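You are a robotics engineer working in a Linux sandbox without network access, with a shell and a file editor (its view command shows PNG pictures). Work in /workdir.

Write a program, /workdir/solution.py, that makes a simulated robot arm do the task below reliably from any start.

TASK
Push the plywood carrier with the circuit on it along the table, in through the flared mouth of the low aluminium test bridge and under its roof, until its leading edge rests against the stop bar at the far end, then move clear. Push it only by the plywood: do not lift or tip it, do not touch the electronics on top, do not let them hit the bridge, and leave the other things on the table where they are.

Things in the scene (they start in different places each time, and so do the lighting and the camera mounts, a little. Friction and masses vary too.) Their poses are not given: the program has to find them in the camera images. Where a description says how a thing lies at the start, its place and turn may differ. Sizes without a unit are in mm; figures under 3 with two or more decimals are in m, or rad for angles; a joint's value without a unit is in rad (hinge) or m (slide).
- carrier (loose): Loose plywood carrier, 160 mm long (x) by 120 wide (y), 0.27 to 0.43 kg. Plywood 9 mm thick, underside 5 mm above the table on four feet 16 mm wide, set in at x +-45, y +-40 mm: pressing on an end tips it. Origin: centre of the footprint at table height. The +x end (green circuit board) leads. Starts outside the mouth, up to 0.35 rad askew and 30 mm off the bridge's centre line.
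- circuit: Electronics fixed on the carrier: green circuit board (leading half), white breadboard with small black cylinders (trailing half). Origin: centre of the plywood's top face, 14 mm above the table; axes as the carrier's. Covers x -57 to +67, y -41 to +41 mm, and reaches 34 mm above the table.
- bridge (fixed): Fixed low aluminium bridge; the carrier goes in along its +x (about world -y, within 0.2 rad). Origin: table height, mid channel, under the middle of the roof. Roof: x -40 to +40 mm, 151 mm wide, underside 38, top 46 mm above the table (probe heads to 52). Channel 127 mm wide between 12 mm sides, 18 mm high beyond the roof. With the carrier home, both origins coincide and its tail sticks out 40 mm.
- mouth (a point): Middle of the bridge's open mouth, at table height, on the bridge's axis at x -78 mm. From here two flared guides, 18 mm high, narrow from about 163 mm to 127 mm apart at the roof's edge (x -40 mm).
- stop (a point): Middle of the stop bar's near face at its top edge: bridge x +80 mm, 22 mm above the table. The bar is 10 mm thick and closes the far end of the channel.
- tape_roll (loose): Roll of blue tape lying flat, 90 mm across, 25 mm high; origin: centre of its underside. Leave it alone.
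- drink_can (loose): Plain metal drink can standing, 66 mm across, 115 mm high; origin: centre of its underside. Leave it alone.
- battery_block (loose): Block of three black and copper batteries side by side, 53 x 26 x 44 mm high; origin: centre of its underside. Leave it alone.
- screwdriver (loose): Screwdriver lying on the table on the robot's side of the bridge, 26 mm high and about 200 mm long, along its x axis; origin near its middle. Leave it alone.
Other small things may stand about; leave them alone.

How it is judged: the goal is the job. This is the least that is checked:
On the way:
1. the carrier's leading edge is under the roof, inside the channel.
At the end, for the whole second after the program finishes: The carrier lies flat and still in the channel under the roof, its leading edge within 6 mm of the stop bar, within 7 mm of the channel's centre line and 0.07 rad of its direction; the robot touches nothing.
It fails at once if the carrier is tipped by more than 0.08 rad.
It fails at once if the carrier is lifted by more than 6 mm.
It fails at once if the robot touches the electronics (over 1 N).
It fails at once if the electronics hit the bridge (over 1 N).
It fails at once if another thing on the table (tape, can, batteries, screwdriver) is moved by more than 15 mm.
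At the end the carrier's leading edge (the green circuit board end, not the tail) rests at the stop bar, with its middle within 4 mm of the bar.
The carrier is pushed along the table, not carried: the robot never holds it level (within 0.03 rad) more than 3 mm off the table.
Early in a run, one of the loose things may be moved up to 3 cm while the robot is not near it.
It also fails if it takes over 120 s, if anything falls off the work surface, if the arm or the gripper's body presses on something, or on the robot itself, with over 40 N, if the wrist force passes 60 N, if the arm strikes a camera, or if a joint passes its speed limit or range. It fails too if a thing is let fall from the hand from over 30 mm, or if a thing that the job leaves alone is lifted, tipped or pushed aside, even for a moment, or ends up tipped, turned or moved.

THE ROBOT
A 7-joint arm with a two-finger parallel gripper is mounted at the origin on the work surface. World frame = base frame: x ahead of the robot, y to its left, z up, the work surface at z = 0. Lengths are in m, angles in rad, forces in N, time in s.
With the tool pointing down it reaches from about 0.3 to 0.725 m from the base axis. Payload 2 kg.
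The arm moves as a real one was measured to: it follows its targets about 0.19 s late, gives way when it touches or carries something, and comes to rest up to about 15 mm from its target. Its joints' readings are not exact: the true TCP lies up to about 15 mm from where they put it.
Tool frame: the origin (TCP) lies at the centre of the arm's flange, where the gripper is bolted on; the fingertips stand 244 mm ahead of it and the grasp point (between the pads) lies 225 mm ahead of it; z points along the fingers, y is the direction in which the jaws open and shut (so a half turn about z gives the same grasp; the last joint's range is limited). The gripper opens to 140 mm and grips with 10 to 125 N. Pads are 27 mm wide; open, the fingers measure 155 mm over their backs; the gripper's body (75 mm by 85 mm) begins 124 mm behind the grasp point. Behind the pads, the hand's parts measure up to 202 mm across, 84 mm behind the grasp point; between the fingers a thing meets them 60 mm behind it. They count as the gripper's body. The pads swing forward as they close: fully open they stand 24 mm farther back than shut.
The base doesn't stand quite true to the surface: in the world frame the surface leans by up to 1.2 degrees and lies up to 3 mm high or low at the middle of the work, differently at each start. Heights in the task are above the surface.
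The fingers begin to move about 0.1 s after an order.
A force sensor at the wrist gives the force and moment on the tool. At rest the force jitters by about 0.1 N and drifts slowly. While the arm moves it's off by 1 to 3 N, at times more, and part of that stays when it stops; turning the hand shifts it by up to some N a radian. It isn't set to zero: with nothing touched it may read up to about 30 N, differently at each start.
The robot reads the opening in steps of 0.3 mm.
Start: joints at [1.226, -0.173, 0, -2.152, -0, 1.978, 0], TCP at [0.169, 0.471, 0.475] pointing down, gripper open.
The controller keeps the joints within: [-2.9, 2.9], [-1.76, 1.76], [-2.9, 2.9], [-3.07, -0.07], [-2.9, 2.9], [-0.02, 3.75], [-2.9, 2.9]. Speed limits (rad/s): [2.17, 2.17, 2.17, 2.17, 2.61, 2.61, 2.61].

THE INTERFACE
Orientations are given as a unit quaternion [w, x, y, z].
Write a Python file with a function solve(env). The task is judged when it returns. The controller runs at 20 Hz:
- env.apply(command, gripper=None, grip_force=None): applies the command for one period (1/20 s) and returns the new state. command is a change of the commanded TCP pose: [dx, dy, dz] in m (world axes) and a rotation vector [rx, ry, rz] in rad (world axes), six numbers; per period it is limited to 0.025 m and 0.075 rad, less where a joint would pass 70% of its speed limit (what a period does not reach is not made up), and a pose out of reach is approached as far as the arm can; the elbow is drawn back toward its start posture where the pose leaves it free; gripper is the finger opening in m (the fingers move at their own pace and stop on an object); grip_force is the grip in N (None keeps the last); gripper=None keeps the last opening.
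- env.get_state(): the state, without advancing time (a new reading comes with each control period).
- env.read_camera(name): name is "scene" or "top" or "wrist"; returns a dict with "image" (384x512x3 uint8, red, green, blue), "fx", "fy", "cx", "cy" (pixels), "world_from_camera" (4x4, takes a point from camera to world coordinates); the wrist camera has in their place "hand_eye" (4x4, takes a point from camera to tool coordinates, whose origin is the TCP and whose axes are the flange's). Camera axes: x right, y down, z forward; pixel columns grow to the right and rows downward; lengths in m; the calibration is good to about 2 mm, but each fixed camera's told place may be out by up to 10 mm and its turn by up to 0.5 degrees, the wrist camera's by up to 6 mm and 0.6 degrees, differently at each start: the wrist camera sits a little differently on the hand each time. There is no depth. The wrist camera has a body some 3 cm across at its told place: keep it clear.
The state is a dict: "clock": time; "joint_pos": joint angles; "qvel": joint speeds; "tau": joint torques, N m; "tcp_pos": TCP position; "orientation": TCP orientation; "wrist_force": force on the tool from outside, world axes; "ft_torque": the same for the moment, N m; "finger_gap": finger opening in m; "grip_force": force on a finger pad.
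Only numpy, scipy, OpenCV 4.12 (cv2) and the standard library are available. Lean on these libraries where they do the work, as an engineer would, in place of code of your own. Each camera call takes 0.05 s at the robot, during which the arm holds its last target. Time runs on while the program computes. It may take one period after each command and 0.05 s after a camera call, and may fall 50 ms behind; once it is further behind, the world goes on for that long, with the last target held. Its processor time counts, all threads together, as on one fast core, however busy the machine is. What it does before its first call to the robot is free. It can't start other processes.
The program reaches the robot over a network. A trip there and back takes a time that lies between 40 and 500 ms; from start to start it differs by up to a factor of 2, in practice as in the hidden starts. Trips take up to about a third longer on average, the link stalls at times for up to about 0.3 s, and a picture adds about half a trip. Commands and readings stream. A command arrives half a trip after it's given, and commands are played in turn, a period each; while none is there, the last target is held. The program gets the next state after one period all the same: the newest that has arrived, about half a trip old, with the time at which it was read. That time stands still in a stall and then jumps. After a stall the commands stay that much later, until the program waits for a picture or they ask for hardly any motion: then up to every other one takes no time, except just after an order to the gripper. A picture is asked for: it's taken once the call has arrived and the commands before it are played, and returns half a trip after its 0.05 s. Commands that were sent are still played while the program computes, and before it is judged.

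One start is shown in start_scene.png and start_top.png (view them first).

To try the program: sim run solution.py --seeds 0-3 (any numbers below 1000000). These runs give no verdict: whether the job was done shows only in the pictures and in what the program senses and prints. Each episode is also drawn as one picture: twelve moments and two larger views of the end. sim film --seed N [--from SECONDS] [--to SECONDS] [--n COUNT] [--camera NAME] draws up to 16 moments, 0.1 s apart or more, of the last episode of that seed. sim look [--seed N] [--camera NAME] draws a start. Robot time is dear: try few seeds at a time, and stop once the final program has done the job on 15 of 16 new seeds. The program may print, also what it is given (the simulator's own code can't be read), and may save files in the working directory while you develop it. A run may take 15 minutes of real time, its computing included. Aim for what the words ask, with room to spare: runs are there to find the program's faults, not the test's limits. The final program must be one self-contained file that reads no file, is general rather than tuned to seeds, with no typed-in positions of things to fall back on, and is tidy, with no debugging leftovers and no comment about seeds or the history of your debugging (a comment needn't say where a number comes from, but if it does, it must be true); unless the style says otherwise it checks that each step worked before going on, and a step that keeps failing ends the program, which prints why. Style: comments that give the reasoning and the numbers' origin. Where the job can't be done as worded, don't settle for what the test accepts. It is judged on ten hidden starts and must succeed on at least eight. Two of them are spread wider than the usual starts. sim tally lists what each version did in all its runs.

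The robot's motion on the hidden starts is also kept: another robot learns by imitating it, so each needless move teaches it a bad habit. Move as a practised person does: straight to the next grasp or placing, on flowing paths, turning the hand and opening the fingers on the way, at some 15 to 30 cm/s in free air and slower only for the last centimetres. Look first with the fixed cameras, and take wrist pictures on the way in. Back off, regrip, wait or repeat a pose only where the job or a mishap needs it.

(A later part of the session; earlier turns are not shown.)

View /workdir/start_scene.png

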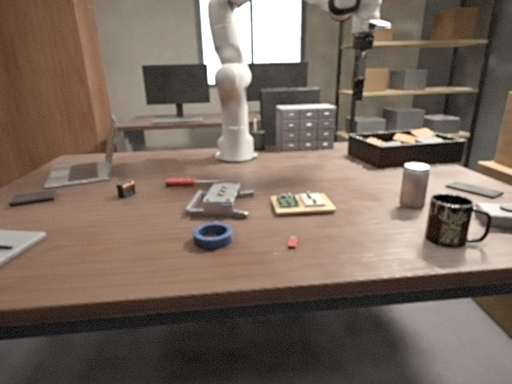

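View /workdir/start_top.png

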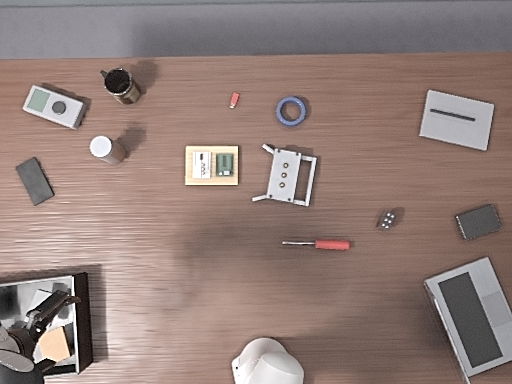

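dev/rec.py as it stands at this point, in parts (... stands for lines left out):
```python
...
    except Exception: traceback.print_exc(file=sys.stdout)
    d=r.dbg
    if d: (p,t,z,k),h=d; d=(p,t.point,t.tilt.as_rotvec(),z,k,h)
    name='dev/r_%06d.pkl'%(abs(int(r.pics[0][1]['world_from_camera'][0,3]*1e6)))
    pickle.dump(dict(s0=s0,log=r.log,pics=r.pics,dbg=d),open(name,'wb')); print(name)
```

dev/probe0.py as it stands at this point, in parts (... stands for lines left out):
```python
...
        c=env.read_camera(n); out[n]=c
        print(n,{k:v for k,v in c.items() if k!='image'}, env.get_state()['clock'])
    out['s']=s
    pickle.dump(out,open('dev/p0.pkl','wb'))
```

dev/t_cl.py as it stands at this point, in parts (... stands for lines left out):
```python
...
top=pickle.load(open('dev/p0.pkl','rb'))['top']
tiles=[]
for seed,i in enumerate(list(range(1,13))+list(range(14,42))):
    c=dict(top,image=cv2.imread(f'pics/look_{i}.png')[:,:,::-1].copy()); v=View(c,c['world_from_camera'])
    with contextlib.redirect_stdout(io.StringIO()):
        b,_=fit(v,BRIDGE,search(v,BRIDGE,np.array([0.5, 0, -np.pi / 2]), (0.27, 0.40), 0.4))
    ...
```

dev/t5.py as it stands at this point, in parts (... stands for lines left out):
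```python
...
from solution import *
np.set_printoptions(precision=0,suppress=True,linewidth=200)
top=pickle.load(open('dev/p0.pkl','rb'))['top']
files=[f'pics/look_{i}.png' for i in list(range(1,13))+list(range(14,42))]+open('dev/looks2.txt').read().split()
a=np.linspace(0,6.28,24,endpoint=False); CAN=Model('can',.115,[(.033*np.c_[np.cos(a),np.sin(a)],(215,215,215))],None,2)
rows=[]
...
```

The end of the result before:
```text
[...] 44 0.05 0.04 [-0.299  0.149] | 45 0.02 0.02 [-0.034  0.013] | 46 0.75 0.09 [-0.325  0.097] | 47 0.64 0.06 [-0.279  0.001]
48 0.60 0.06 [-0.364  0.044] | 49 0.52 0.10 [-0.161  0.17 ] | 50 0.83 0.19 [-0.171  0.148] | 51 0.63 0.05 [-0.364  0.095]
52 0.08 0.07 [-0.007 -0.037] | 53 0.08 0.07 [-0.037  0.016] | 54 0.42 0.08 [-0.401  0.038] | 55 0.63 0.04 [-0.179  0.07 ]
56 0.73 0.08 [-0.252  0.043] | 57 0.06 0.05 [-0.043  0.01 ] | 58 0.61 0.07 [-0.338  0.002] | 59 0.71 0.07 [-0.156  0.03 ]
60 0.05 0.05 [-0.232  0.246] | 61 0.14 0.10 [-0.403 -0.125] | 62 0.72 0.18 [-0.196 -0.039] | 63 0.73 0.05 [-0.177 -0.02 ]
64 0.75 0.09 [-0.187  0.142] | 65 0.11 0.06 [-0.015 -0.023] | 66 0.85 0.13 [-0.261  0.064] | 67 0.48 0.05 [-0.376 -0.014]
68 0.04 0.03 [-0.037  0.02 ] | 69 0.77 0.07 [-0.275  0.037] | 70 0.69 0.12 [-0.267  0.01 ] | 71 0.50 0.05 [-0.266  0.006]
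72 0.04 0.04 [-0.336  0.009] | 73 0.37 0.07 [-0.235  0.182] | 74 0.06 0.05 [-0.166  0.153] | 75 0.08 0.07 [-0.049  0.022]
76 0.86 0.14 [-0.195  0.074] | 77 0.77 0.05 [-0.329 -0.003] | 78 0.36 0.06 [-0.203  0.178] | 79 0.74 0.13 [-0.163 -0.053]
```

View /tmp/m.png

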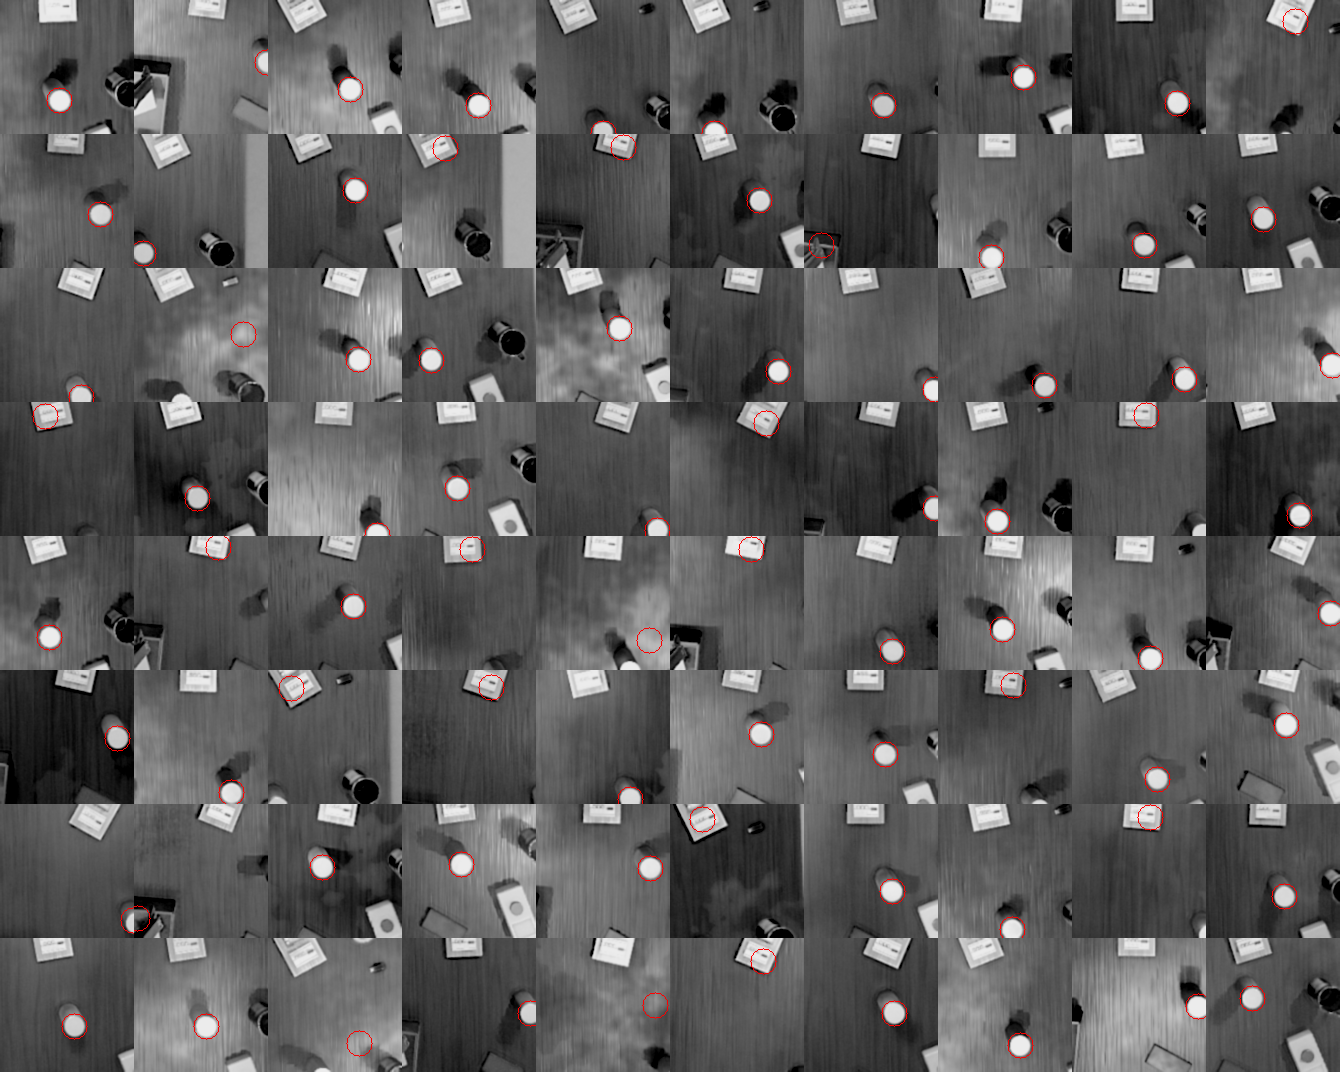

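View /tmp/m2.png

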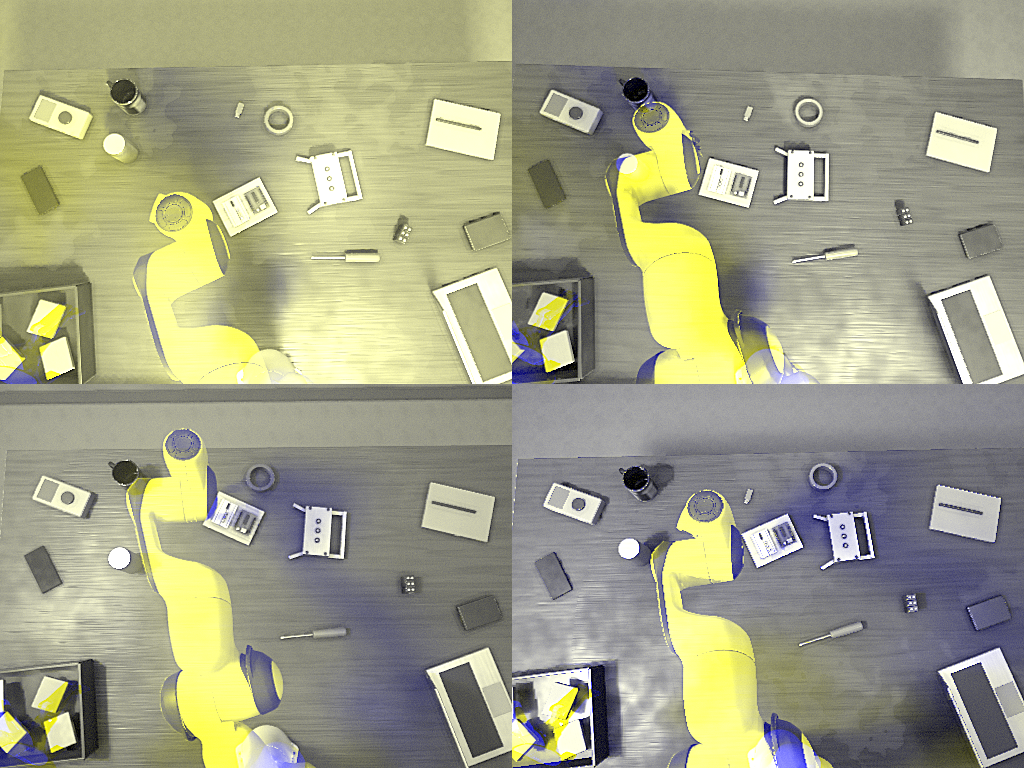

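```bash
cd /workdir; cat > solution.py <<'E'
"""Push the plywood carrier under the test bridge until it rests at the stop bar.

1. The top camera finds the bridge, the carrier and what stands near them.
2. On the way in, a wrist picture places the carrier in the arm's own coordinates.
3. The fingertips come down behind the tail and feel for the table: the plywood's edge is
   only 9 mm tall, so neither the joints (15 mm) nor the wrist camera (6 mm) are good enough.
4. Two spread fingers push the tail. Two contacts fix the carrier's heading to the hand's, so
   the hand steers it along a planned curve into the mouth and on until the stop is felt.
5. The hand backs away and a wrist picture checks the result; if need be it pushes again.
If no curve leads into the mouth, or the fingers have no room behind the tail, the carrier is
first nudged from the side.

Units are m, rad, N and s. A pose is (x, y, heading) on the table. A hand's pose is the point
midway between the fingertips, heading toward the wrist camera's side.
"""
from dataclasses import dataclass
from itertools import product

import cv2
import numpy as np
from scipy.interpolate import BSpline
from scipy.ndimage import gaussian_filter1d, map_coordinates, shift
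from scipy.optimize import least_squares
from scipy.spatial.transform import Rotation

cv2.setNumThreads(1)  # the time of all threads counts against the robot's clock

# Sizes from the task description.
HALF_L, HALF_W, PLY_TOP = 0.080, 0.060, 0.014
ROOF_HALF_L, ROOF_HALF_W, ROOF_TOP = 0.040, 0.0755, 0.046
CHANNEL_HALF, MOUTH_HALF, MOUTH_X, WALL_TOP = 0.0635, 0.0815, -0.078, 0.018
CAN_RADIUS, CAN_TOP = 0.033, 0.115
PAD_HALF = 0.0135  # half a pad's width, which lies along the push
FINGER = 0.0075  # a finger's thickness: (155 - 140) / 2 mm
DT = 0.05

PUSH_GAP = 0.090  # a long lever for steering, yet 15 mm to spare before a pad misses the tail
SHUT_GAP = 0.004  # for nudging: slim, but the pads do not squeeze each other
LOOK_HEIGHT = 0.075  # clears the 34 mm electronics even with every position error added up
SKIM = 0.002  # low on purpose: grazing the table is harmless, riding over the plywood is not
STANDOFF = 0.014  # landing gap: 6 mm of camera error, about 4 mm of arm error, and some spare
AT_TAIL = np.array([-HALF_L - PAD_HALF, 0, 0])  # the pushing hand in the carrier's frame
BEHIND_TAIL = AT_TAIL - [STANDOFF, 0, 0]
MAX_STROKES = 5
UP = np.array([0.0, 0.0, 1.0])


class Failure(Exception):
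    """A step that did not work; the message says why."""


# ---------------------------------------------------------------- plane geometry

def turn(angle):
    c, s = np.cos(angle), np.sin(angle)
    return np.array([[c, -s], [s, c]])


def place(pose, points):
    """Points given in the frame `pose`, expressed in that frame's parent."""
    return np.asarray(points) @ turn(pose[2]).T + pose[:2]


def compose(a, b):
    return np.r_[place(a, b[:2]), a[2] + b[2]]


def wrap(angle):
    return (angle + np.pi) % (2 * np.pi) - np.pi


def relative(a, b):
    """Pose b as seen from pose a."""
    return np.r_[(b[:2] - a[:2]) @ turn(a[2]), wrap(b[2] - a[2])]


def inverse(pose):
    return relative(pose, np.zeros(3))


def box(x0, x1, y0, y1):
    return np.array([[x0, y0], [x1, y0], [x1, y1], [x0, y1]])


@dataclass
class Table:
    """The work surface in the arm's coordinates: a point on it and its lean."""
    point: np.ndarray
    tilt: Rotation

    def at(self, xy, height=0.0):
        normal = self.tilt.apply(UP)
        z = self.point[2] - (xy[:2] - self.point[:2]) @ normal[:2] / normal[2]
        return np.array([xy[0], xy[1], z + height])

    def height_of(self, point):
        return point[2] - self.at(point)[2]


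LEVEL = Table(np.zeros(3), Rotation.identity())


# ---------------------------------------------------------------- what the things look like

@dataclass
class Model:
    name: str
    height: float  # of the plane in which the coarse search looks
    patches: list  # (outline, RGB), drawn in turn to make the search template
    edges: np.ndarray  # rows of a point on a bright-to-dark edge and the edge's direction
    channel: int  # the colour that stands out best from the red-brown table


def edge_points(outline, z, sides=range(4)):
    """A point every 4 mm along sides of an anticlockwise outline, corners left out."""
    rows = []
    for i in sides:
        a, b = outline[i], outline[(i + 1) % 4]
        length = np.linalg.norm(b - a)
        along = (b - a) / length
        rows += [[*(a + s * along), z, *along, 0] for s in np.arange(0.004, length - 0.003, 0.004)]
    return rows


def guide(side):
    """Outline of the left (+1) or right (-1) guide; its 10 mm width is read off wrist pictures."""
    tip, root = np.array([MOUTH_X, MOUTH_HALF]), np.array([-ROOF_HALF_L, CHANNEL_HALF])
    out = 0.010 * turn(np.pi / 2) @ (root - tip) / np.linalg.norm(root - tip)
    return (np.array([tip, root, root + out, tip + out]) * [1, side])[::side]


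# The colours and the split of the electronics are rough: they serve only the coarse search.
TABLE_RGB, METAL_RGB = (150, 115, 105), (205, 205, 205)
PLYWOOD = box(-HALF_L, HALF_L, -HALF_W, HALF_W)
ROOF = box(-ROOF_HALF_L, ROOF_HALF_L, -ROOF_HALF_W, ROOF_HALF_W)
FAR_END = box(ROOF_HALF_L, HALF_L + 0.010, -ROOF_HALF_W, ROOF_HALF_W)  # channel sides and stop bar
CARRIER = Model(
    "carrier", PLY_TOP,
    [(PLYWOOD, (240, 220, 175)),
     (box(-0.057, -0.003, -0.041, 0.041), (230, 230, 230)),
     (box(0.015, 0.067, -0.035, 0.035), (90, 130, 105))],
    np.array(edge_points(PLYWOOD, PLY_TOP)), channel=1)
BRIDGE = Model(
    "bridge", 0.035,  # between the roof's height and the guides'
    [(FAR_END, METAL_RGB), (box(ROOF_HALF_L, HALF_L, -CHANNEL_HALF, CHANNEL_HALF), TABLE_RGB),
     (guide(1), METAL_RGB), (guide(-1), METAL_RGB), (ROOF, METAL_RGB)],
    np.array(edge_points(ROOF, ROOF_TOP) + edge_points(FAR_END, WALL_TOP, (0, 2))
             + edge_points(guide(1), WALL_TOP, (0, 2)) + edge_points(guide(-1), WALL_TOP, (0, 2))),
    channel=2)


# ---------------------------------------------------------------- vision

def opponent_colours(rgb):
    """Brightness, red over green, green over blue: as logarithms, so that exposure drops out."""
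    mix = np.float32([[1 / 3, 1 / 3, 1 / 3], [3, -3, 0], [0, 2, -2]])
    return cv2.transform(np.log(rgb.astype(np.float32) + 20), mix)


class View:
    """A picture together with where it was taken from."""

    def __init__(self, shot, world_from_camera):
        self.image = shot["image"]
        self.eye = world_from_camera[:3, 3]
        lens = np.array([[shot["fx"], 0, shot["cx"]], [0, shot["fy"], shot["cy"]], [0, 0, 1]])
        self.matrix = lens @ np.linalg.inv(world_from_camera)[:3]

    def project(self, points):
        return cv2.perspectiveTransform(points[None], self.matrix)[0]

    def from_above(self, corner, size, z, cell):
        """A map of the plane at height z (columns along x): its colours, and which cells are seen."""
        world_from_cell = np.array([[cell, 0, corner[0]], [0, cell, corner[1]], [0, 0, z], [0, 0, 1]])
        cells = np.round(np.broadcast_to(size, 2) / cell).astype(int) + 1
        plan = cv2.warpPerspective(cv2.cvtColor(self.image, cv2.COLOR_RGB2RGBA), self.matrix @ world_from_cell,
                                   tuple(cells), flags=cv2.INTER_LINEAR | cv2.WARP_INVERSE_MAP)
        return opponent_colours(plan[..., :3]), plan[..., 3] == 255


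def correlate(picture, template):
    return cv2.matchTemplate(np.float32(picture), np.float32(template), cv2.TM_CCORR)


def search(view, model, guess, spread, angle_spread, table=LEVEL):
    """Coarse pose (5 mm, 0.1 rad) by normalised correlation with a drawing of the model.

    Colours are taken relative to the table's, and cells outside the picture do not count,
    since the wrist camera sees only a part of each thing.
    """
    cell, radius = 0.005, 23  # the template spans 115 mm each way: either thing at any turn
    half = np.add(spread, radius * cell)
    picture, seen = view.from_above(guess[:2] - half, 2 * half, table.at(guess, model.height)[2], cell)
    if not seen.any():
        raise Failure(f"the {model.name} is out of view")
    picture = (picture - np.median(picture[seen], axis=0)) * seen[..., None]
    blank = np.full((2 * radius + 1, 2 * radius + 1, 3), TABLE_RGB, np.uint8)
    picture_energy = correlate((picture ** 2).sum(2), np.ones(blank.shape[:2]))
    best_score, best = -np.inf, None
    for angle in guess[2] + np.arange(-angle_spread, angle_spread + 0.01, 0.1):
        drawing = blank.copy()
        for outline, colour in model.patches:
            corners = np.round((outline @ turn(angle).T / cell + radius) * 16).astype(np.int32)
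            cv2.fillConvexPoly(drawing, corners, colour, cv2.LINE_AA, shift=4)
        template = opponent_colours(drawing) - opponent_colours(blank)
        energy = picture_energy * correlate(seen, (template ** 2).sum(2))
        _, score, _, spot = cv2.minMaxLoc(correlate(picture, template) / np.sqrt(np.maximum(energy, 1)))
        if score > best_score:
            best_score, best = score, np.r_[guess[:2] - spread + cell * np.array(spot), angle]
    return best


def find_edges(grey, pixels, normals, reach):
    """The steepest fall in brightness within `reach` pixels along each normal, and if there is one."""
    steps = np.arange(-reach - 0.5, reach + 0.6, 0.25)
    line = pixels[:, None] + steps[:, None] * normals[:, None]
    profile = map_coordinates(grey, [line[..., 1], line[..., 0]], order=1, mode="nearest")
    fall, steps = profile[:, :-4] - profile[:, 4:], steps[2:-2]
    best, peak = fall.argmax(1), fall.max(1)
    # The centroid of the peak's upper half gives the place to a fraction of a pixel.
    weight = np.clip(fall - peak[:, None] / 2, 1e-6, None) * (abs(steps - steps[best][:, None]) <= 1.5)
    found = (peak > 6) & (best > 0) & (best < len(steps) - 1)
    return pixels + normals * (weight @ steps / weight.sum(1))[:, None], found


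def fit(view, model, pose, table=LEVEL, free=3, under=None):
    """Refine a pose on the model's edges; returns it and the table that the thing stands on.

    `free` counts the unknowns among x, y, heading, table height and the table's two leans.
    `under` is the pose of a bridge whose roof hides a part of the thing.
    """
    grey = cv2.GaussianBlur(view.image[:, :, model.channel].astype(np.float32), (0, 0), 0.7)
    points, along = model.edges[:, :3], model.edges[:, 3:]
    lean = table.tilt.as_rotvec()[:2]
    params = np.r_[pose, table.at(pose)[2], lean]

    def in_world(p, local):
        rotation = Rotation.from_rotvec([p[4], p[5], 0]) * Rotation.from_rotvec(p[2] * UP)
        return rotation.apply(local) + p[[0, 1, 3]]

    def residuals(values, local, hits, normals):
        p = np.r_[values, params[free:]]
        misfit = np.sum((view.project(in_world(p, local)) - hits) * normals, axis=1)
        return np.r_[misfit, (p[4:] - lean) / 0.05]  # a weak pull keeps the lean determined

    for reach_mm in (12, 6, 3):  # from what the coarse search can be off by, downward
        world = in_world(params, points)
        pixels = view.project(world)
        tangents = view.project(in_world(params, points + 0.001 * along)) - pixels
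        pixels_per_mm = np.linalg.norm(tangents, axis=1, keepdims=True)
        normals = tangents[:, ::-1] * [-1, 1] / pixels_per_mm
        reach = max(2.0, reach_mm * np.median(pixels_per_mm))
        visible = np.all((pixels > 4) & (pixels < np.subtract(grey.shape[::-1], 4)), axis=1)
        if under is not None:  # keep the points whose line of sight passes in front of the roof
            at_roof = world + (view.eye - world) * (ROOF_TOP - model.height) / (view.eye[2] - world[:, 2:])
            visible &= place(inverse(under), at_roof[:, :2])[:, 0] < -ROOF_HALF_L - 0.008
        hits, found = find_edges(grey, pixels, normals, reach)
        use = visible & found
        if use.sum() < 25:
            raise Failure(f"too little of the {model.name} is in view")
        result = least_squares(residuals, params[:free], args=(points[use], hits[use], normals[use]),
                               loss="cauchy", f_scale=max(0.4, reach / 6), x_scale=0.01, max_nfev=12, ftol=1e-4)
        params[:free] = result.x
    # Half the outline must lie within a pixel, with both an end and a side to pin the thing down.
    agreeing = abs(along[use][abs(result.fun[:-2]) < 1.0, :2])
    if len(agreeing) < visible.sum() / 2 or agreeing.sum(0).min() < 6:
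        raise Failure(f"the {model.name}'s outline does not match the picture")
    return params[:3], Table(params[[0, 1, 3]], Rotation.from_rotvec([*params[4:], 0]))


def find_can(view, carrier):
    """The can's centre, as one row or none, if it stands near the carrier's tail.

    Its lid is a pale disc. Going by the weaker half of the steps across the rim rejects glare
    and corners: in trial pictures the lid scored over 0.35 and anything else under 0.2.
    """
    cell, half = 0.003, 0.18
    corner = place(carrier, [-0.18, 0]) - half
    colours, _ = view.from_above(corner, 2 * half, CAN_TOP, cell)
    pale = cv2.GaussianBlur(colours[..., 0] - colours[..., 1], (0, 0), 0.7)
    steps = []
    for angle in np.linspace(0, 2 * np.pi, 16, endpoint=False):
        inside, outside = (shift(pale, turn(angle)[0] * (CAN_RADIUS + margin) / cell, order=1, mode="nearest")
                           for margin in (-0.005, 0.005))
        steps.append(inside - outside)
    _, score, _, spot = cv2.minMaxLoc(np.sort(steps, axis=0)[:8].mean(0))
    return (corner + cell * np.array([spot]))[:int(score > 0.25)]


def find_clutter(view, bridge, carrier):
    """Points on clearly red or blue things (tape, screwdriver handle) in front of the mouth."""
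    cell, half = 0.004, 0.25
    corner = place(bridge, [-0.2, 0]) - half
    colours = cv2.GaussianBlur(view.from_above(corner, 2 * half, PLY_TOP, cell)[0], (0, 0), 0.7)
    coloured = (colours[..., 1] > 1.1) | (colours[..., 2] < -0.3)  # the table's redness is about 0.5
    points = corner + cell * np.argwhere(cv2.medianBlur(np.uint8(coloured), 3))[:, ::-1]
    off_carrier = np.any(abs(place(inverse(carrier), points)) > [HALF_L + 0.006, HALF_W + 0.006], axis=1)
    x, y = place(inverse(bridge), points).T
    return points[off_carrier & (x < MOUTH_X) & (abs(y) < 0.2)]


# ---------------------------------------------------------------- planning, in the bridge's frame
# A path is an array of carrier poses. Each room_... gives, for every pose, the clearance left
# over after a safety margin, so a negative value means that the margin is being used up.

FEET = box(-0.045, 0.045, -0.040, 0.040)
FLANKS = np.array(list(product((0.08, 0.06, 0.04, 0.02), (-HALF_W, HALF_W))))
SAFE_FRICTION = 0.3  # sideways force asked of the pads per forward force; modest, as friction varies
SAFE_LEVER = 0.042  # the pads reach 52 mm from the middle; 10 mm is left for placing errors


def distance_to_box(path, points, centre, half):
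    """Distance from the nearest of the points to a box that moves with the carrier."""
    c, s = np.cos(path[:, 2:]), np.sin(path[:, 2:])
    dx, dy = points[:, 0] - path[:, :1], points[:, 1] - path[:, 1:2]
    beyond = abs(np.stack([c * dx + s * dy, c * dy - s * dx], axis=-1) - centre[:2]) - half
    distance = np.linalg.norm(np.maximum(beyond, 0), axis=-1) + np.minimum(beyond.max(-1), 0)
    return distance.min(1, initial=1.0)


@dataclass
class Obstacles:
    can: np.ndarray
    clutter: np.ndarray

    def room_to_can(self, path, hand):
        """Below the can's top the finger links are estimated at 40 x 176 mm; 10 mm margin."""
        return distance_to_box(path, self.can, hand, (0.020, 0.088)) - CAN_RADIUS - 0.010

    def room_for_hand(self, path, hand, gap=PUSH_GAP):
        pads = distance_to_box(path, self.clutter, hand, (PAD_HALF, gap / 2 + FINGER)) - 0.006
        return np.minimum(pads, self.room_to_can(path, hand))

    def room_for_carrier(self, path):
        """The margin is 15 mm, or as much as the carrier has at the path's start."""
        distance = distance_to_box(path, self.clutter, np.zeros(2), (HALF_L, HALF_W))
        return distance - min(0.015, distance[0])


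def room_in_mouth(path):
    """Margins are wide at the guides' tips, where a corner would catch, and 3 mm in the channel."""
    c, s = np.cos(path[:, 2:]), np.sin(path[:, 2:])
    x = path[:, :1] + c * FLANKS[:, 0] - s * FLANKS[:, 1]
    y = abs(path[:, 1:2] + s * FLANKS[:, 0] + c * FLANKS[:, 1])
    slope = (MOUTH_HALF - CHANNEL_HALF) / (-ROOF_HALF_L - MOUTH_X)
    flare = (MOUTH_HALF - slope * (x - MOUTH_X) - y) / np.hypot(1, slope)
    return np.maximum.reduce([MOUTH_X - x - 0.012, flare - 0.010, CHANNEL_HALF - y - 0.003]).min(1)


def wrench(path):
    """Forward force, sideways force and moment that slide the carrier along each step of a path.

    Each foot bears an equal load and drags against its own motion. Only ratios are used, so
    the mass and the table's friction need not be known.
    """
    step = np.diff(path, axis=0)
    heading = path[:-1, 2] + step[:, 2] / 2
    c, s = np.cos(heading), np.sin(heading)
    vx = (c * step[:, 0] + s * step[:, 1])[:, None] - step[:, 2:] * FEET[:, 1]
    vy = (c * step[:, 1] - s * step[:, 0])[:, None] + step[:, 2:] * FEET[:, 0]
    fx, fy = np.array([vx, vy]) / (np.hypot(vx, vy) + 1e-9)
    return fx.sum(1), fy.sum(1), fy @ FEET[:, 0] - fx @ FEET[:, 1]


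def demand(path):
    """What a path asks of two pads on the tail; within +-1 neither pad slips or leaves it."""
    forward, sideways, moment = wrench(path)
    forward = np.maximum(forward, 0.1)
    return np.r_[sideways / forward / SAFE_FRICTION, (moment + HALF_L * sideways) / forward / SAFE_LEVER]


def plan_push(start, obstacles):
    """The gentlest path home by pushing the tail, or None if there is no safe one."""
    lined_up_at = -0.100  # the leading edge is then 20 mm into the narrow channel
    if start[0] > lined_up_at:
        return np.array([start, np.zeros(3)])
    if obstacles.room_for_hand(start[None], BEHIND_TAIL)[0] < 0:
        return None
    # Offset and heading are cubic splines over x, with five free knots each, ending straight.
    u = np.linspace(0, 1, 33)
    basis = BSpline.design_matrix(u, np.r_[0, 0, 0, np.linspace(0, 1, 6), 1, 1, 1], 3).toarray()
    x = start[0] + u * max(lined_up_at - start[0], 0.060)

    def path_of(knots):
        return np.c_[x, basis @ np.vstack([start[1:], knots.reshape(-1, 2), np.zeros((2, 2))])]

    def room(path):
        return np.minimum.reduce(
            [room_in_mouth(path), obstacles.room_for_carrier(path), obstacles.room_for_hand(path, AT_TAIL)])

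    def cost(knots):
        path = path_of(knots)
        need = demand(path)
        return np.r_[0.3 * need, 3 * np.maximum(abs(need) - 0.8, 0), np.minimum(room(path), 0) / 0.003]

    guess = np.outer(np.linspace(1, 0, 7)[1:-1] ** 2, start[1:]).ravel()
    path = path_of(least_squares(cost, guess, x_scale=np.tile([0.01, 0.1], 5), max_nfev=30, ftol=1e-3).x)
    left = room(path)
    if abs(demand(path)).max() > 1.1 or left.min() < min(left[0], 0) - 0.004:  # a little margin may go
        return None
    return np.vstack([path, np.zeros(3)])


def plan_nudge(start, obstacles):
    """A short sideways push with the shut fingers: the path, and the hand's pose on the carrier.

    Tries arcs from either side, slanting forward (away from the can) or back (away from the
    guides), and takes the one that leaves room behind the tail and best centres the leading edge.
    """
    best_cost, best = np.inf, None
    for side, slant, bend in product((1, -1), (-0.25, 0.1, 0.4), (0, 8)):
        step = 0.004 * np.array([slant, -side, -side * bend])
        path = [start]
        for _ in range(15):
            path.append(compose(path[-1], step))
        path = np.array(path)
        # The flat back of the finger goes where the needed force crosses the carrier's side.
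        forward, sideways, moment = (part[0] for part in wrench(path))
        hand = np.array([(moment + side * HALF_W * forward) / sideways, side * (HALF_W + FINGER + SHUT_GAP / 2), 0])
        if obstacles.room_for_hand(start[None], hand + [0, side * STANDOFF, 0], SHUT_GAP)[0] < 0:
            continue
        mouth = room_in_mouth(path)
        free = np.logical_and.accumulate(
            (mouth > min(mouth[0], 0) - 0.004) & (obstacles.room_for_carrier(path) > -0.002))
        # Another 8 mm behind the tail allows for the nudge ending off its plan.
        useful = free & (obstacles.room_for_hand(path, BEHIND_TAIL) > 0.008)
        cost = abs(path[:, 1] + HALF_L * np.sin(path[:, 2])) + 0.03 * abs(path[:, 2]) + 0.001 * np.arange(len(path))
        for end in np.flatnonzero(useful):
            if end >= 3 and cost[end] < best_cost:
                best_cost, best = cost[end], (path[:end + 1], hand)
    if best is None:
        raise Failure("the carrier cannot be pushed or nudged without hitting something")
    return best


# ---------------------------------------------------------------- the arm

def finger_length(gap):
    """Flange to fingertips: 244 mm shut, 24 mm less at 140 mm open, swinging on a 100 mm link."""
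    return 0.144 + np.sqrt(0.1 ** 2 - (gap / 2 - 0.005) ** 2)


def upright(pose, table):
    """The tool square to the table, so that both fingertips are equally high.

    Beyond 0.75 m the elbow is nearly straight, so the hand leans a little about the line
    between the fingertips, which brings the wrist nearer to the base.
    """
    reach = np.linalg.norm(pose[:2])
    outward = -turn(pose[2])[:, 0] @ pose[:2] / reach
    lean = np.clip(3 * (reach - 0.75), 0, 0.15) * np.clip(1.5 * outward, 0, 1)
    return table.tilt * Rotation.from_euler("xyz", [np.pi, -lean, pose[2] + np.pi])


def distance_along(points):
    return np.r_[0, np.cumsum(np.linalg.norm(np.diff(points, axis=0), axis=1))]


def resample(points, distance, wanted):
    return np.column_stack([np.interp(wanted, distance, column) for column in points.T])


def pace(distance, limit, acceleration):
    """Distance covered by the end of each period, under a speed limit for each point of a path."""
    step = np.diff(distance)
    speed = np.array(limit)
    speed[[0, -1]] = 0.02
    for i in range(len(step)):
        speed[i + 1] = min(speed[i + 1], np.sqrt(speed[i] ** 2 + 2 * acceleration * step[i]))
    for i in reversed(range(len(step))):
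        speed[i] = min(speed[i], np.sqrt(speed[i + 1] ** 2 + 2 * acceleration * step[i]))
    clock = np.r_[0, np.cumsum(2 * step / (speed[1:] + speed[:-1]))]
    return np.interp(np.linspace(0, clock[-1], int(clock[-1] / DT) + 2)[1:], clock, distance)


class Arm:
    """Turns fingertip targets into the controller's increments, and keeps what was sensed."""

    def __init__(self, env):
        self.env = env
        self.state = env.get_state()
        self.gap = PUSH_GAP
        self.target, self.target_rotation = self.flange()
        self.history = []  # (fingertip position, wrist force) of each new reading

    def flange(self):
        w, x, y, z = self.state["orientation"]
        return np.array(self.state["tcp_pos"]), Rotation.from_quat([x, y, z, w])

    def tip(self):
        position, rotation = self.flange()
        return position + rotation.apply(finger_length(self.gap) * UP)

    def target_tip(self):
        return self.target + self.target_rotation.apply(finger_length(self.gap) * UP)

    def hand_pose(self):
        ahead = self.flange()[1].apply([-1, 0, 0])
        return np.r_[self.tip()[:2], np.arctan2(ahead[1], ahead[0])]

    def force(self):
        return np.array(self.state["wrist_force"])

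    def send(self, tip, rotation):
        """Command one period. False means that the link stalled and the reading is an old one."""
        target = tip - rotation.apply(finger_length(self.gap) * UP)
        command = np.r_[target - self.target, (rotation * self.target_rotation.inv()).as_rotvec()]
        before = self.state["clock"]
        self.state = self.env.apply(command, gripper=self.gap)
        self.target, self.target_rotation = target, rotation
        fresh = self.state["clock"] > before
        if fresh:
            self.history.append((self.tip(), self.force()))
        return fresh

    def glide(self, knots, rotation, floor=-np.inf):
        """Fly the fingertips along a Bezier curve at up to 28 cm/s, slowing near the height `floor`."""
        knots = np.vstack([self.target_tip(), knots])
        spline = BSpline(np.repeat([0, 1], len(knots)), knots, len(knots) - 1)
        u = np.linspace(0, 1, 120)
        curve, slope = spline(u), spline(u, 1)
        distance = distance_along(curve)
        bend = np.linalg.norm(np.cross(slope, spline(u, 2)), axis=1) / (np.linalg.norm(slope, axis=1) ** 3 + 1e-12)
        first = self.target_rotation
        swing = (rotation * first.inv()).as_rotvec()
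        turned_by = 0.8 * distance[-1]  # the turn ends early, to settle before the arrival
        acceleration, mean_turn_rate = 0.6, 0.7  # the turn then peaks at 1.05 of the 1.5 rad/s allowed
        limit = np.clip(5 * (curve[:, 2] - floor), 0.04, 0.28)
        limit = np.minimum(limit, np.sqrt(acceleration / (bend + 1e-6)))
        limit = np.minimum(limit, mean_turn_rate * turned_by / (np.linalg.norm(swing) + 1e-6))
        covered = pace(distance, limit, acceleration)
        for tip, k in zip(resample(curve, distance, covered), np.minimum(covered / turned_by, 1)):
            self.send(tip, Rotation.from_rotvec(k * k * (3 - 2 * k) * swing) * first)

    def look(self, name):
        shot = self.env.read_camera(name)
        self.state = self.env.get_state()
        if name != "wrist":
            return View(shot, shot["world_from_camera"])
        position, rotation = self.flange()
        world_from_tool = np.eye(4)
        world_from_tool[:3, :3], world_from_tool[:3, 3] = rotation.as_matrix(), position
        view = View(shot, world_from_tool @ shot["hand_eye"])
        # Below the middle of the fingertips, the picture shows more gripper than table.
        view.image = view.image[:int(view.project(self.tip()[None])[0, 1]) + 10]
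        return view

    def blocked(self, direction, zero, threshold):
        """Whether something resists and the hand has stopped; force alone is noisy in motion."""
        (tip_a, force_a), (tip_b, force_b) = self.history[-3], self.history[-1]
        resisted = min((zero - force_a) @ direction, (zero - force_b) @ direction) > threshold
        return resisted and (tip_b - tip_a) @ direction < 0.0005


# ---------------------------------------------------------------- moves

def hover(arm, pose, table, height=LOOK_HEIGHT):
    """Go to a place above the table, staying high for most of the way."""
    start, goal = arm.target_tip(), table.at(pose, height)
    drop = start[2] - goal[2]
    arm.glide([goal + 0.7 * drop * UP if drop > 0.03 else (start + goal) / 2, goal], upright(pose, table))


def hover_behind(arm, bridge, carrier, obstacles, table, step_back=0.0):
    """Go to where the wrist camera sees the tail, just above the landing place."""
    if obstacles.room_to_can(relative(bridge, carrier)[None], BEHIND_TAIL)[0] < 0.05:
        # Unchecked errors could add up to that much: keep above the can and on the carrier's side.
        hover(arm, compose(carrier, AT_TAIL), table, CAN_TOP + 0.025)
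    else:
        hover(arm, compose(carrier, BEHIND_TAIL - [step_back, 0, 0]), table)


def touch_down(arm, pose, table):
    """Lower the fingertips until they feel the table; returns it and the force sensor's zero.

    The arm was measured to give way by about 2 mm per newton, so it is aimed below the surface.
    """
    spot, rotation = table.at(pose), upright(pose, table)
    height, depth = arm.target_tip()[2] - spot[2], 0.007
    first = len(arm.history)
    arm.glide([spot + 0.8 * height * UP, spot + 0.5 * height * UP, spot - depth * UP], rotation, floor=spot[2])
    for _ in range(round(4 / DT)):
        in_air = [force for tip, force in arm.history[max(0, first - 3):] if tip[2] > spot[2] + 0.015]
        zero = np.median(in_air[-8:], axis=0)
        if arm.blocked(-UP, zero, 2.5):
            if abs(table.height_of(arm.tip())) < 0.011:  # at 14 mm it would be the plywood
                return Table(arm.tip(), table.tilt), zero
            break
        if table.height_of(arm.tip()) + depth < 0.015:  # never lead the arm by more than about 8 N
            depth += 0.015 * DT
        arm.send(spot - depth * UP, rotation)
    arm.glide([spot + height * UP], rotation)
    raise Failure("the fingertips did not find the table where the camera saw it")


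def skim(arm, poses, table, zero, overrun):
    """Take the hand through poses just above the table, then creep on by up to `overrun`.

    Ends as soon as the carrier is blocked. Sliding it was measured to take 2 to 4 N.
    """
    weights = np.array([1, 1, 0.12])  # a radian of turning takes as long as 120 mm of travel
    distance = distance_along(poses * weights)
    along = np.arange(0, distance[-1], 0.001)
    poses = gaussian_filter1d(resample(poses, distance, along), 2, axis=0, mode="nearest")
    last_step = poses[-1, :2] - poses[-6, :2]
    ahead = np.r_[last_step / np.linalg.norm(last_step), 0]
    # Moderate while steering, brisker in the channel, and slow at the end, as the news of the
    # stop comes about half a second late.
    limit = np.minimum(np.interp(along, [0.08, 0.14], [0.055, 0.09]),
                       np.interp(along[-1] - along, [0.010, 0.040], [0.03, 0.09]))
    creep = np.arange(0, overrun, 0.02 * DT)[1:]
    route = np.vstack([resample(poses, along, pace(along, limit, 0.3)), poses[-1] + np.outer(creep, ahead)])
    trim, lift, pressed = np.zeros(3), 0.0, table.height_of(arm.target_tip())
    for i, pose in enumerate(route):
        height = np.interp(i, [-1, 3], [pressed, SKIM + lift])
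        if not arm.send(table.at(pose + trim, height), upright(pose + trim, table)):
            continue
        # The error is taken to the nearest point of the path, so lag does not count as one,
        # and fed back with a gain under 1, which no delay can make unstable.
        errors = arm.hand_pose() - poses
        errors[:, 2] = wrap(errors[:, 2])
        nearest = np.argmin(np.linalg.norm(errors * weights, axis=1))
        if 0 < nearest < len(poses) - 1:
            trim += 0.1 * (-0.6 * errors[nearest] - trim)
        # Joint friction leaves the height a few mm out; integrate that, but not into the table.
        force = arm.force() - zero
        too_low = SKIM - table.height_of(arm.tip())
        lift = np.clip(lift + DT * (max(too_low, 0.002) if force[2] > 3.5 else too_low), -0.005, 0.005)
        near_end = along[-1] - along[nearest] < 0.020
        if arm.blocked(ahead, zero, 6 if near_end else 9) or np.linalg.norm(force[:2]) > 15:
            return


def withdraw(arm, table, away):
    """Leave the plywood level before rising, or the pads would drag its edge up."""
    back = table.at(place(arm.hand_pose(), away), SKIM)
    arm.glide([back, back, back, back + (LOOK_HEIGHT + 0.02) * UP], arm.target_rotation)


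def push(arm, bridge, path, table):
    """Push the tail along a path until the carrier stops; returns where it should now be."""
    # The soft arm trails its target by about 10 mm under the load, so aim that far past home.
    carrier = [compose(bridge, pose) for pose in np.vstack([path, [0.010, 0, 0]])]
    poses = np.array([compose(carrier[0], BEHIND_TAIL)] + [compose(pose, AT_TAIL) for pose in carrier])
    table, zero = touch_down(arm, poses[0], table)
    skim(arm, poses, table, zero, overrun=0.035)
    reached = compose(arm.hand_pose(), inverse(AT_TAIL))
    withdraw(arm, table, [-0.030, 0])
    return reached


def nudge(arm, bridge, start, obstacles, table):
    """Shift the carrier from the side and return to its tail; returns where it should now be."""
    path, hand = plan_nudge(start, obstacles)
    away = np.array([0, np.sign(hand[1]) * STANDOFF, 0])
    carrier = [compose(bridge, pose) for pose in path]
    poses = np.array([compose(carrier[0], hand + away)] + [compose(pose, hand) for pose in carrier])
    arm.gap = SHUT_GAP
    hover(arm, poses[0], table)
    felt, zero = touch_down(arm, poses[0], table)
    skim(arm, poses, felt, zero, overrun=0.010)
    withdraw(arm, felt, 1.5 * away[:2])
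    arm.gap = PUSH_GAP
    hover_behind(arm, bridge, carrier[-1], obstacles, table)
    return carrier[-1]


# ---------------------------------------------------------------- the job

def twice(step, *args):
    """Run a step that takes a picture, and once more if that picture was no good."""
    try:
        return step(*args)
    except Failure as why:
        print(f"Looking again: {why}.")
        return step(*args)


def survey(arm):
    """Find everything in the top camera's coordinates, before the arm gets in its way."""
    top = arm.look("top")
    # The bridge points along about -y and may be anywhere that the arm can work in front of it.
    bridge, _ = fit(top, BRIDGE, search(top, BRIDGE, np.array([0.5, 0, -np.pi / 2]), (0.27, 0.40), 0.4))
    carrier, _ = fit(top, CARRIER, search(top, CARRIER, compose(bridge, [-0.24, 0, 0]), 0.14, 0.7))
    return top, bridge, carrier


def sight_carrier(arm, guess):
    """The carrier's pose and the table, in the arm's coordinates."""
    wrist = arm.look("wrist")
    return fit(wrist, CARRIER, search(wrist, CARRIER, guess, 0.04, 0.1), free=6)


def approach(arm):
    """Come in behind the tail; returns bridge, carrier and table in the arm's coordinates."""
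    top, bridge, carrier = twice(survey, arm)
    to_bridge = inverse(bridge)
    obstacles = Obstacles(place(to_bridge, find_can(top, carrier)),
                          place(to_bridge, find_clutter(top, bridge, carrier)))
    # Within about 110 mm of being straight under the top camera, the wrist hides the carrier.
    step_back = np.clip(top.eye[1] + 0.11 - compose(carrier, BEHIND_TAIL)[1], 0, 0.04)
    hover_behind(arm, bridge, carrier, obstacles, LEVEL, step_back)

    # Something may have been moved meanwhile. This picture also gives the arm time to settle.
    top, expected = arm.look("top"), carrier
    try:
        carrier, _ = fit(top, CARRIER, search(top, CARRIER, carrier, 0.05, 0.3))
    except Failure as why:
        print(f"Going by the first top picture: {why}.")
    obstacles.clutter = np.vstack([obstacles.clutter, place(to_bridge, find_clutter(top, bridge, carrier))])
    if relative(expected, carrier)[0] < -0.015:  # the tail has come too far under the hand to be seen
        hover_behind(arm, bridge, carrier, obstacles, LEVEL)

    # The top camera is good at where things are relative to each other, the wrist camera at
    # where they are relative to the hand. The carrier, seen by both, ties the two together.
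    start = relative(bridge, carrier)
    carrier, table = twice(sight_carrier, arm, carrier)
    return compose(carrier, inverse(start)), carrier, table, obstacles


def check(arm, bridge, carrier, table):
    """See with the wrist camera where a stroke has left the carrier; returns bridge and carrier."""
    wrist = arm.look("wrist")
    depth = min(0.0, relative(bridge, carrier)[0])
    if depth < -0.040:  # the roof is out of the picture, but the bridge cannot have moved
        carrier, _ = fit(wrist, CARRIER, search(wrist, CARRIER, carrier, 0.04, 0.3, table), table, free=4)
        return bridge, carrier
    # Roof and tail in one picture: the camera's own errors cancel out of the distance left.
    bridge, table = fit(wrist, BRIDGE, search(wrist, BRIDGE, bridge, 0.02, 0.0, table), table, free=4)
    carrier, _ = fit(wrist, CARRIER, compose(bridge, [depth, 0, 0]), table, under=bridge)
    return bridge, carrier


def solve(env):
    arm = Arm(env)
    try:
        bridge, carrier, table, obstacles = approach(arm)
        for _ in range(MAX_STROKES):
            start = relative(bridge, carrier)
            path = plan_push(start, obstacles)
            try:
                if path is None:
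                    carrier = nudge(arm, bridge, start, obstacles, table)
                else:
                    carrier = push(arm, bridge, path, table)
            except Failure as why:
                print(f"Stroke not made: {why}.")
                arm.gap = PUSH_GAP
                hover_behind(arm, bridge, carrier, obstacles, table)
            bridge, carrier = twice(check, arm, bridge, carrier, table)
            x, y, angle = relative(bridge, carrier)
            print(f"Carrier {-1e3 * x:.1f} mm from the stop, {1e3 * y:.1f} mm off centre, {angle:.3f} rad askew.")
            if abs(x) < 0.0025 and abs(y) < 0.006 and abs(angle) < 0.06:  # the task allows 4 mm, 7 mm, 0.07
                return
        raise Failure(f"the carrier is not home after {MAX_STROKES} strokes")
    except Failure as why:
        print(f"Giving up: {why}.")
E
cat > dev/rec.py <<'E'
import sys,pickle,time,os,traceback
sys.path.insert(0,'/workdir')
import numpy as np
import solution as S
class Rec:
    def __init__(s,env): s.env=env; s.log=[]; s.pics=[]; s.dbg=None
    def get_state(s): return s.env.get_state()
    def apply(s,c,**k):
        st=s.env.apply(c,**k); s.log.append((np.array(c),k,st)); return st
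    def read_camera(s,n):
        c=s.env.read_camera(n); s.pics.append((n,c,s.env.get_state(),len(s.log))); return c
def wrapf(name,after):
    o=getattr(S,name)
    def f(*a,**k):
        r=o(*a,**k); after(r,*a,**k); return r
    setattr(S,name,f)
wrapf('fit',lambda r,v,m,*a,**k: print('  fit',m.name,r[0].round(4),r[1].point[2].round(4)))
wrapf('plan_push',lambda r,s,o: print('  plan',s.round(4),None if r is None else (len(r)>2 and abs(S.demand(r[:-1])).max().round(2),S.room_in_mouth(r).min().round(4)),'can',o.room_to_can(s[None],S.BEHIND_TAIL).round(3),'clutter',len(o.clutter)))
wrapf('plan_nudge',lambda r,s,o: print('  nudge to',r[0][-1].round(4),len(r[0]),r[1].round(4)))
wrapf('touch_down',lambda r,arm,pose,t: print('  touch %.2f s h %.4f'%(arm.state['clock'],t.height_of(arm.tip())),S.relative(pose,arm.hand_pose()).round(4)))
def sk(r,arm,poses,t,zero,overrun):
    arm.env.dbg=(poses,t.point,t.tilt.as_rotvec(),zero,0,0)
    print('  skim end %.2f s'%arm.state['clock'],S.relative(poses[-1],arm.hand_pose()).round(4),(arm.force()-zero).round(1),'h %.4f'%t.height_of(arm.tip()))
wrapf('skim',sk)
def solve(env,fn=None):
    np.set_printoptions(suppress=True,linewidth=200)
    r=Rec(env); s0=env.get_state()
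    try: (fn or S.solve)(r)
    except Exception: traceback.print_exc(file=sys.stdout)
    name='dev/r_%06d.pkl'%(abs(int(r.pics[0][1]['world_from_camera'][0,3]*1e6)))
    pickle.dump(dict(s0=s0,log=r.log,pics=r.pics,dbg=r.dbg),open(name,'wb')); print(name)
E
cat > dev/t7.py <<'E'
import sys,pickle,time; sys.path.insert(0,'/workdir')
from solution import *
np.set_printoptions(precision=3,suppress=True,linewidth=200)
print([round(finger_length(g),4) for g in(0,.004,.09,.14)])
top=pickle.load(open('dev/p0.pkl','rb'))['top']
files=[f'pics/look_{i}.png' for i in list(range(1,13))+list(range(14,42))]+open('dev/looks2.txt').read().split()
for seed,f in enumerate(files):
    c=dict(top,image=cv2.imread(f)[:,:,::-1].copy()); v=View(c,c['world_from_camera']); t=time.process_time()
    b,_=fit(v,BRIDGE,search(v,BRIDGE,np.array([0.5, 0, -np.pi / 2]), (0.27, 0.40), 0.4))
    k,_=fit(v,CARRIER,search(v, CARRIER, compose(b, [-0.24, 0, 0]), 0.14, 0.7))
    o=Obstacles(place(inverse(b),find_can(v,k)),place(inverse(b),find_clutter(v,b,k))); t=time.process_time()-t; r=relative(b,k); p=plan_push(r,o)
    if p is None or o.room_for_hand(r[None],BEHIND_TAIL)[0]<.05:
        print(seed,r,o.room_to_can(r[None],BEHIND_TAIL),o.room_for_hand(r[None],BEHIND_TAIL),p is not None,'%.2f'%t)
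        if p is None: q,h=plan_nudge(r,o); print('   ',q[-1],len(q),h,plan_push(q[-1],o) is not None)
rng=np.random.default_rng(1); from collections import Counter; C=Counter()
for i in range(500):
    a=rng.uniform(0,6.28); r=np.array([-.232,0,0])+1.35*rng.uniform(-1,1,3)*[.034,.03,.35]+.03*np.array([np.cos(a),np.sin(a),0])
    a=rng.uniform(-1,1); can=place(r,-rng.uniform(.138,.18)*np.array([[np.cos(a),np.sin(a)]]))[:i%2]
    o=Obstacles(can,np.zeros((0,2))); n=0; r0=r
    try:
        while plan_push(r,o) is None and n<4: r=plan_nudge(r,o)[0][-1]; n+=1
    except Failure: n=-1
    C[i%2,n]+=1
    if n in(-1,4): print(r0,relative(r0,np.r_[can.ravel(),0,0,0][:3]),r,n)
print(sorted(C.items()))
E
OMP_NUM_THREADS=1 python3 dev/t7.py
```

```text
[np.float64(0.2439), np.float64(0.244), np.float64(0.2357), np.float64(0.22)]
12 [-0.245 -0.016 -0.267] [0.026] [0.026] True 0.11
15 [-0.226 -0.021 -0.106] [0.05] [0.05] True 0.15
24 [-0.229  0.005 -0.289] [0.028] [0.028] True 0.15
42 [-0.265  0.03   0.195] [0.027] [0.027] True 0.16
49 [-0.221 -0.029  0.346] [0.048] [0.048] True 0.17
50 [-0.256  0.009  0.042] [0.032] [0.032] True 0.18
55 [-0.231  0.014  0.32 ] [0.006] [0.006] True 0.15
59 [-0.263 -0.02   0.333] [-0.013] [-0.013] False 0.16
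    [-0.241 -0.052  0.045] 10 [-0.01  0.07  0.  ] True
62 [-0.218  0.027  0.259] [0.026] [0.026] True 0.15
63 [-0.259 -0.02  -0.145] [0.007] [0.007] True 0.15
64 [-0.212 -0.025  0.091] [0.037] [0.037] True 0.16
76 [-0.266 -0.012  0.322] [0.023] [0.023] True 0.13
79 [-0.264 -0.023 -0.086] [-0.01] [-0.01] False 0.13
    [-0.254  0.001  0.106] 7 [-0.01 -0.07  0.  ] True
[-0.183 -0.014 -0.24 ] [-0.126 -0.075  0.24 ] [-0.144 -0.009  0.08 ] 4
[-0.2    0.003 -0.15 ] [-0.146 -0.013  0.15 ] [-0.2    0.003 -0.15 ] -1
[-0.176  0.005  0.326] [-0.089 -0.107 -0.326] [-0.193 -0.028  0.038] 4
[-0.276  0.049  0.142] [-0.136 -0.029 -0.142] [-0.276  0.049  0.142] -1
[-0.234  0.026  0.363] [-0.13   0.05  -0.363] [-0.234  0.026  0.363] -1
[-0.222  0.009  0.354] [-0.14   0.023 -0.354] [-0.222  0.009  0.354] -1
[-0.22   0.017  0.116] [-0.14   0.    -0.116] [-0.22   0.017  0.116] -1
[-0.218 -0.011  0.053] [-0.142 -0.021 -0.053] [-0.218 -0.011  0.053] -1
[-0.179 -0.002  0.243] [-0.143  0.056 -0.243] [-0.179 -0.002  0.243] -1
[-0.174 -0.012  0.455] [-0.155 -0.077 -0.455] [-0.136 -0.035  0.519] 4
[-0.192 -0.037 -0.44 ] [-0.121  0.089  0.44 ] [-0.227  0.007  0.04 ] 4
[-0.243 -0.026  0.342] [-0.142  0.027 -0.342] [-0.243 -0.026  0.342] -1
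[-0.167  0.038  0.429] [-0.142 -0.05  -0.429] [-0.167  0.038  0.429] -1
[-0.234  0.02  -0.434] [-0.146  0.005  0.434] [-0.234  0.02  -0.434] -1
[-0.235  0.005 -0.403] [-0.139 -0.005  0.403] [-0.235  0.005 -0.403] -1
[-0.248  0.015  0.236] [-0.117 -0.074 -0.236] [-0.248  0.015  0.236] -1
[-0.186  0.026  0.35 ] [-0.153 -0.046 -0.35 ] [-0.153  0.025  0.254] 4
[-0.211 -0.028 -0.319] [-0.123 -0.062  0.319] [-0.211 -0.028 -0.319] -1
[-0.231  0.017 -0.361] [-0.121  0.071  0.361] [-0.231  0.017 -0.361] -1
[-0.267  0.007  0.   ] [-0.148  0.014 -0.   ] [-0.267  0.007  0.   ] -1
[-0.186 -0.063  0.15 ] [-0.102  0.127 -0.15 ] [-0.246  0.008  0.598] 4
[-0.179 -0.012  0.037] [-0.117  0.101 -0.037] [-0.174 -0.027  0.325] 4
[-0.228 -0.001 -0.116] [-0.129 -0.055  0.116] [-0.228 -0.001 -0.116] -1
[-0.204 -0.052 -0.345] [-0.138  0.047  0.345] [-0.152 -0.048 -0.185] 4
[-0.261 -0.023 -0.446] [-0.141  0.007  0.446] [-0.261 -0.023 -0.446] -1
[-0.231 -0.041  0.028] [-0.078  0.12  -0.028] [-0.265  0.025  0.316] 4
[-0.299 -0.02  -0.225] [-0.142 -0.007  0.225] [-0.299 -0.02  -0.225] -1
[-0.255  0.054  0.436] [-0.126 -0.064 -0.436] [-0.17   0.016  0.244] 4
[-0.195  0.042  0.256] [-0.119  0.075 -0.256] [-0.195  0.042  0.256] -1
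[-0.182  0.014 -0.345] [-0.139 -0.002  0.345] [-0.182  0.014 -0.345] -1
[-0.236 -0.041  0.369] [-0.14   0.008 -0.369] [-0.236 -0.041  0.369] -1
[-0.264  0.009  0.066] [-0.154  0.    -0.066] [-0.264  0.009  0.066] -1
[-0.178  0.057  0.223] [-0.086 -0.124 -0.223] [-0.2   -0.021 -0.129] 4
[-0.197  0.003  0.229] [-0.145 -0.004 -0.229] [-0.197  0.003  0.229] -1
[-0.234 -0.047 -0.439] [-0.085  0.128  0.439] [-0.228  0.038 -0.055] 4
[-0.191  0.045  0.428] [-0.143 -0.056 -0.428] [-0.187  0.087  0.684] 4
[-0.178  0.011  0.405] [-0.148 -0.051 -0.405] [-0.142  0.023  0.341] 4
[-0.235 -0.033 -0.021] [-0.086  0.109  0.021] [-0.278  0.046  0.395] 4
[-0.261 -0.044  0.381] [-0.143 -0.024 -0.381] [-0.261 -0.044  0.381] -1
[-0.243 -0.014 -0.336] [-0.14  -0.025  0.336] [-0.243 -0.014 -0.336] -1
[-0.197 -0.001 -0.348] [-0.141 -0.021  0.348] [-0.197 -0.001 -0.348] -1
[-0.181  0.046 -0.216] [-0.089 -0.124  0.216] [-0.213  0.02  -0.536] 4
[((0, 0), 226), ((0, 1), 24), ((1, -1), 26), ((1, 0), 28), ((1, 1), 147), ((1, 2), 23), ((1, 3), 10), ((1, 4), 16)]
```

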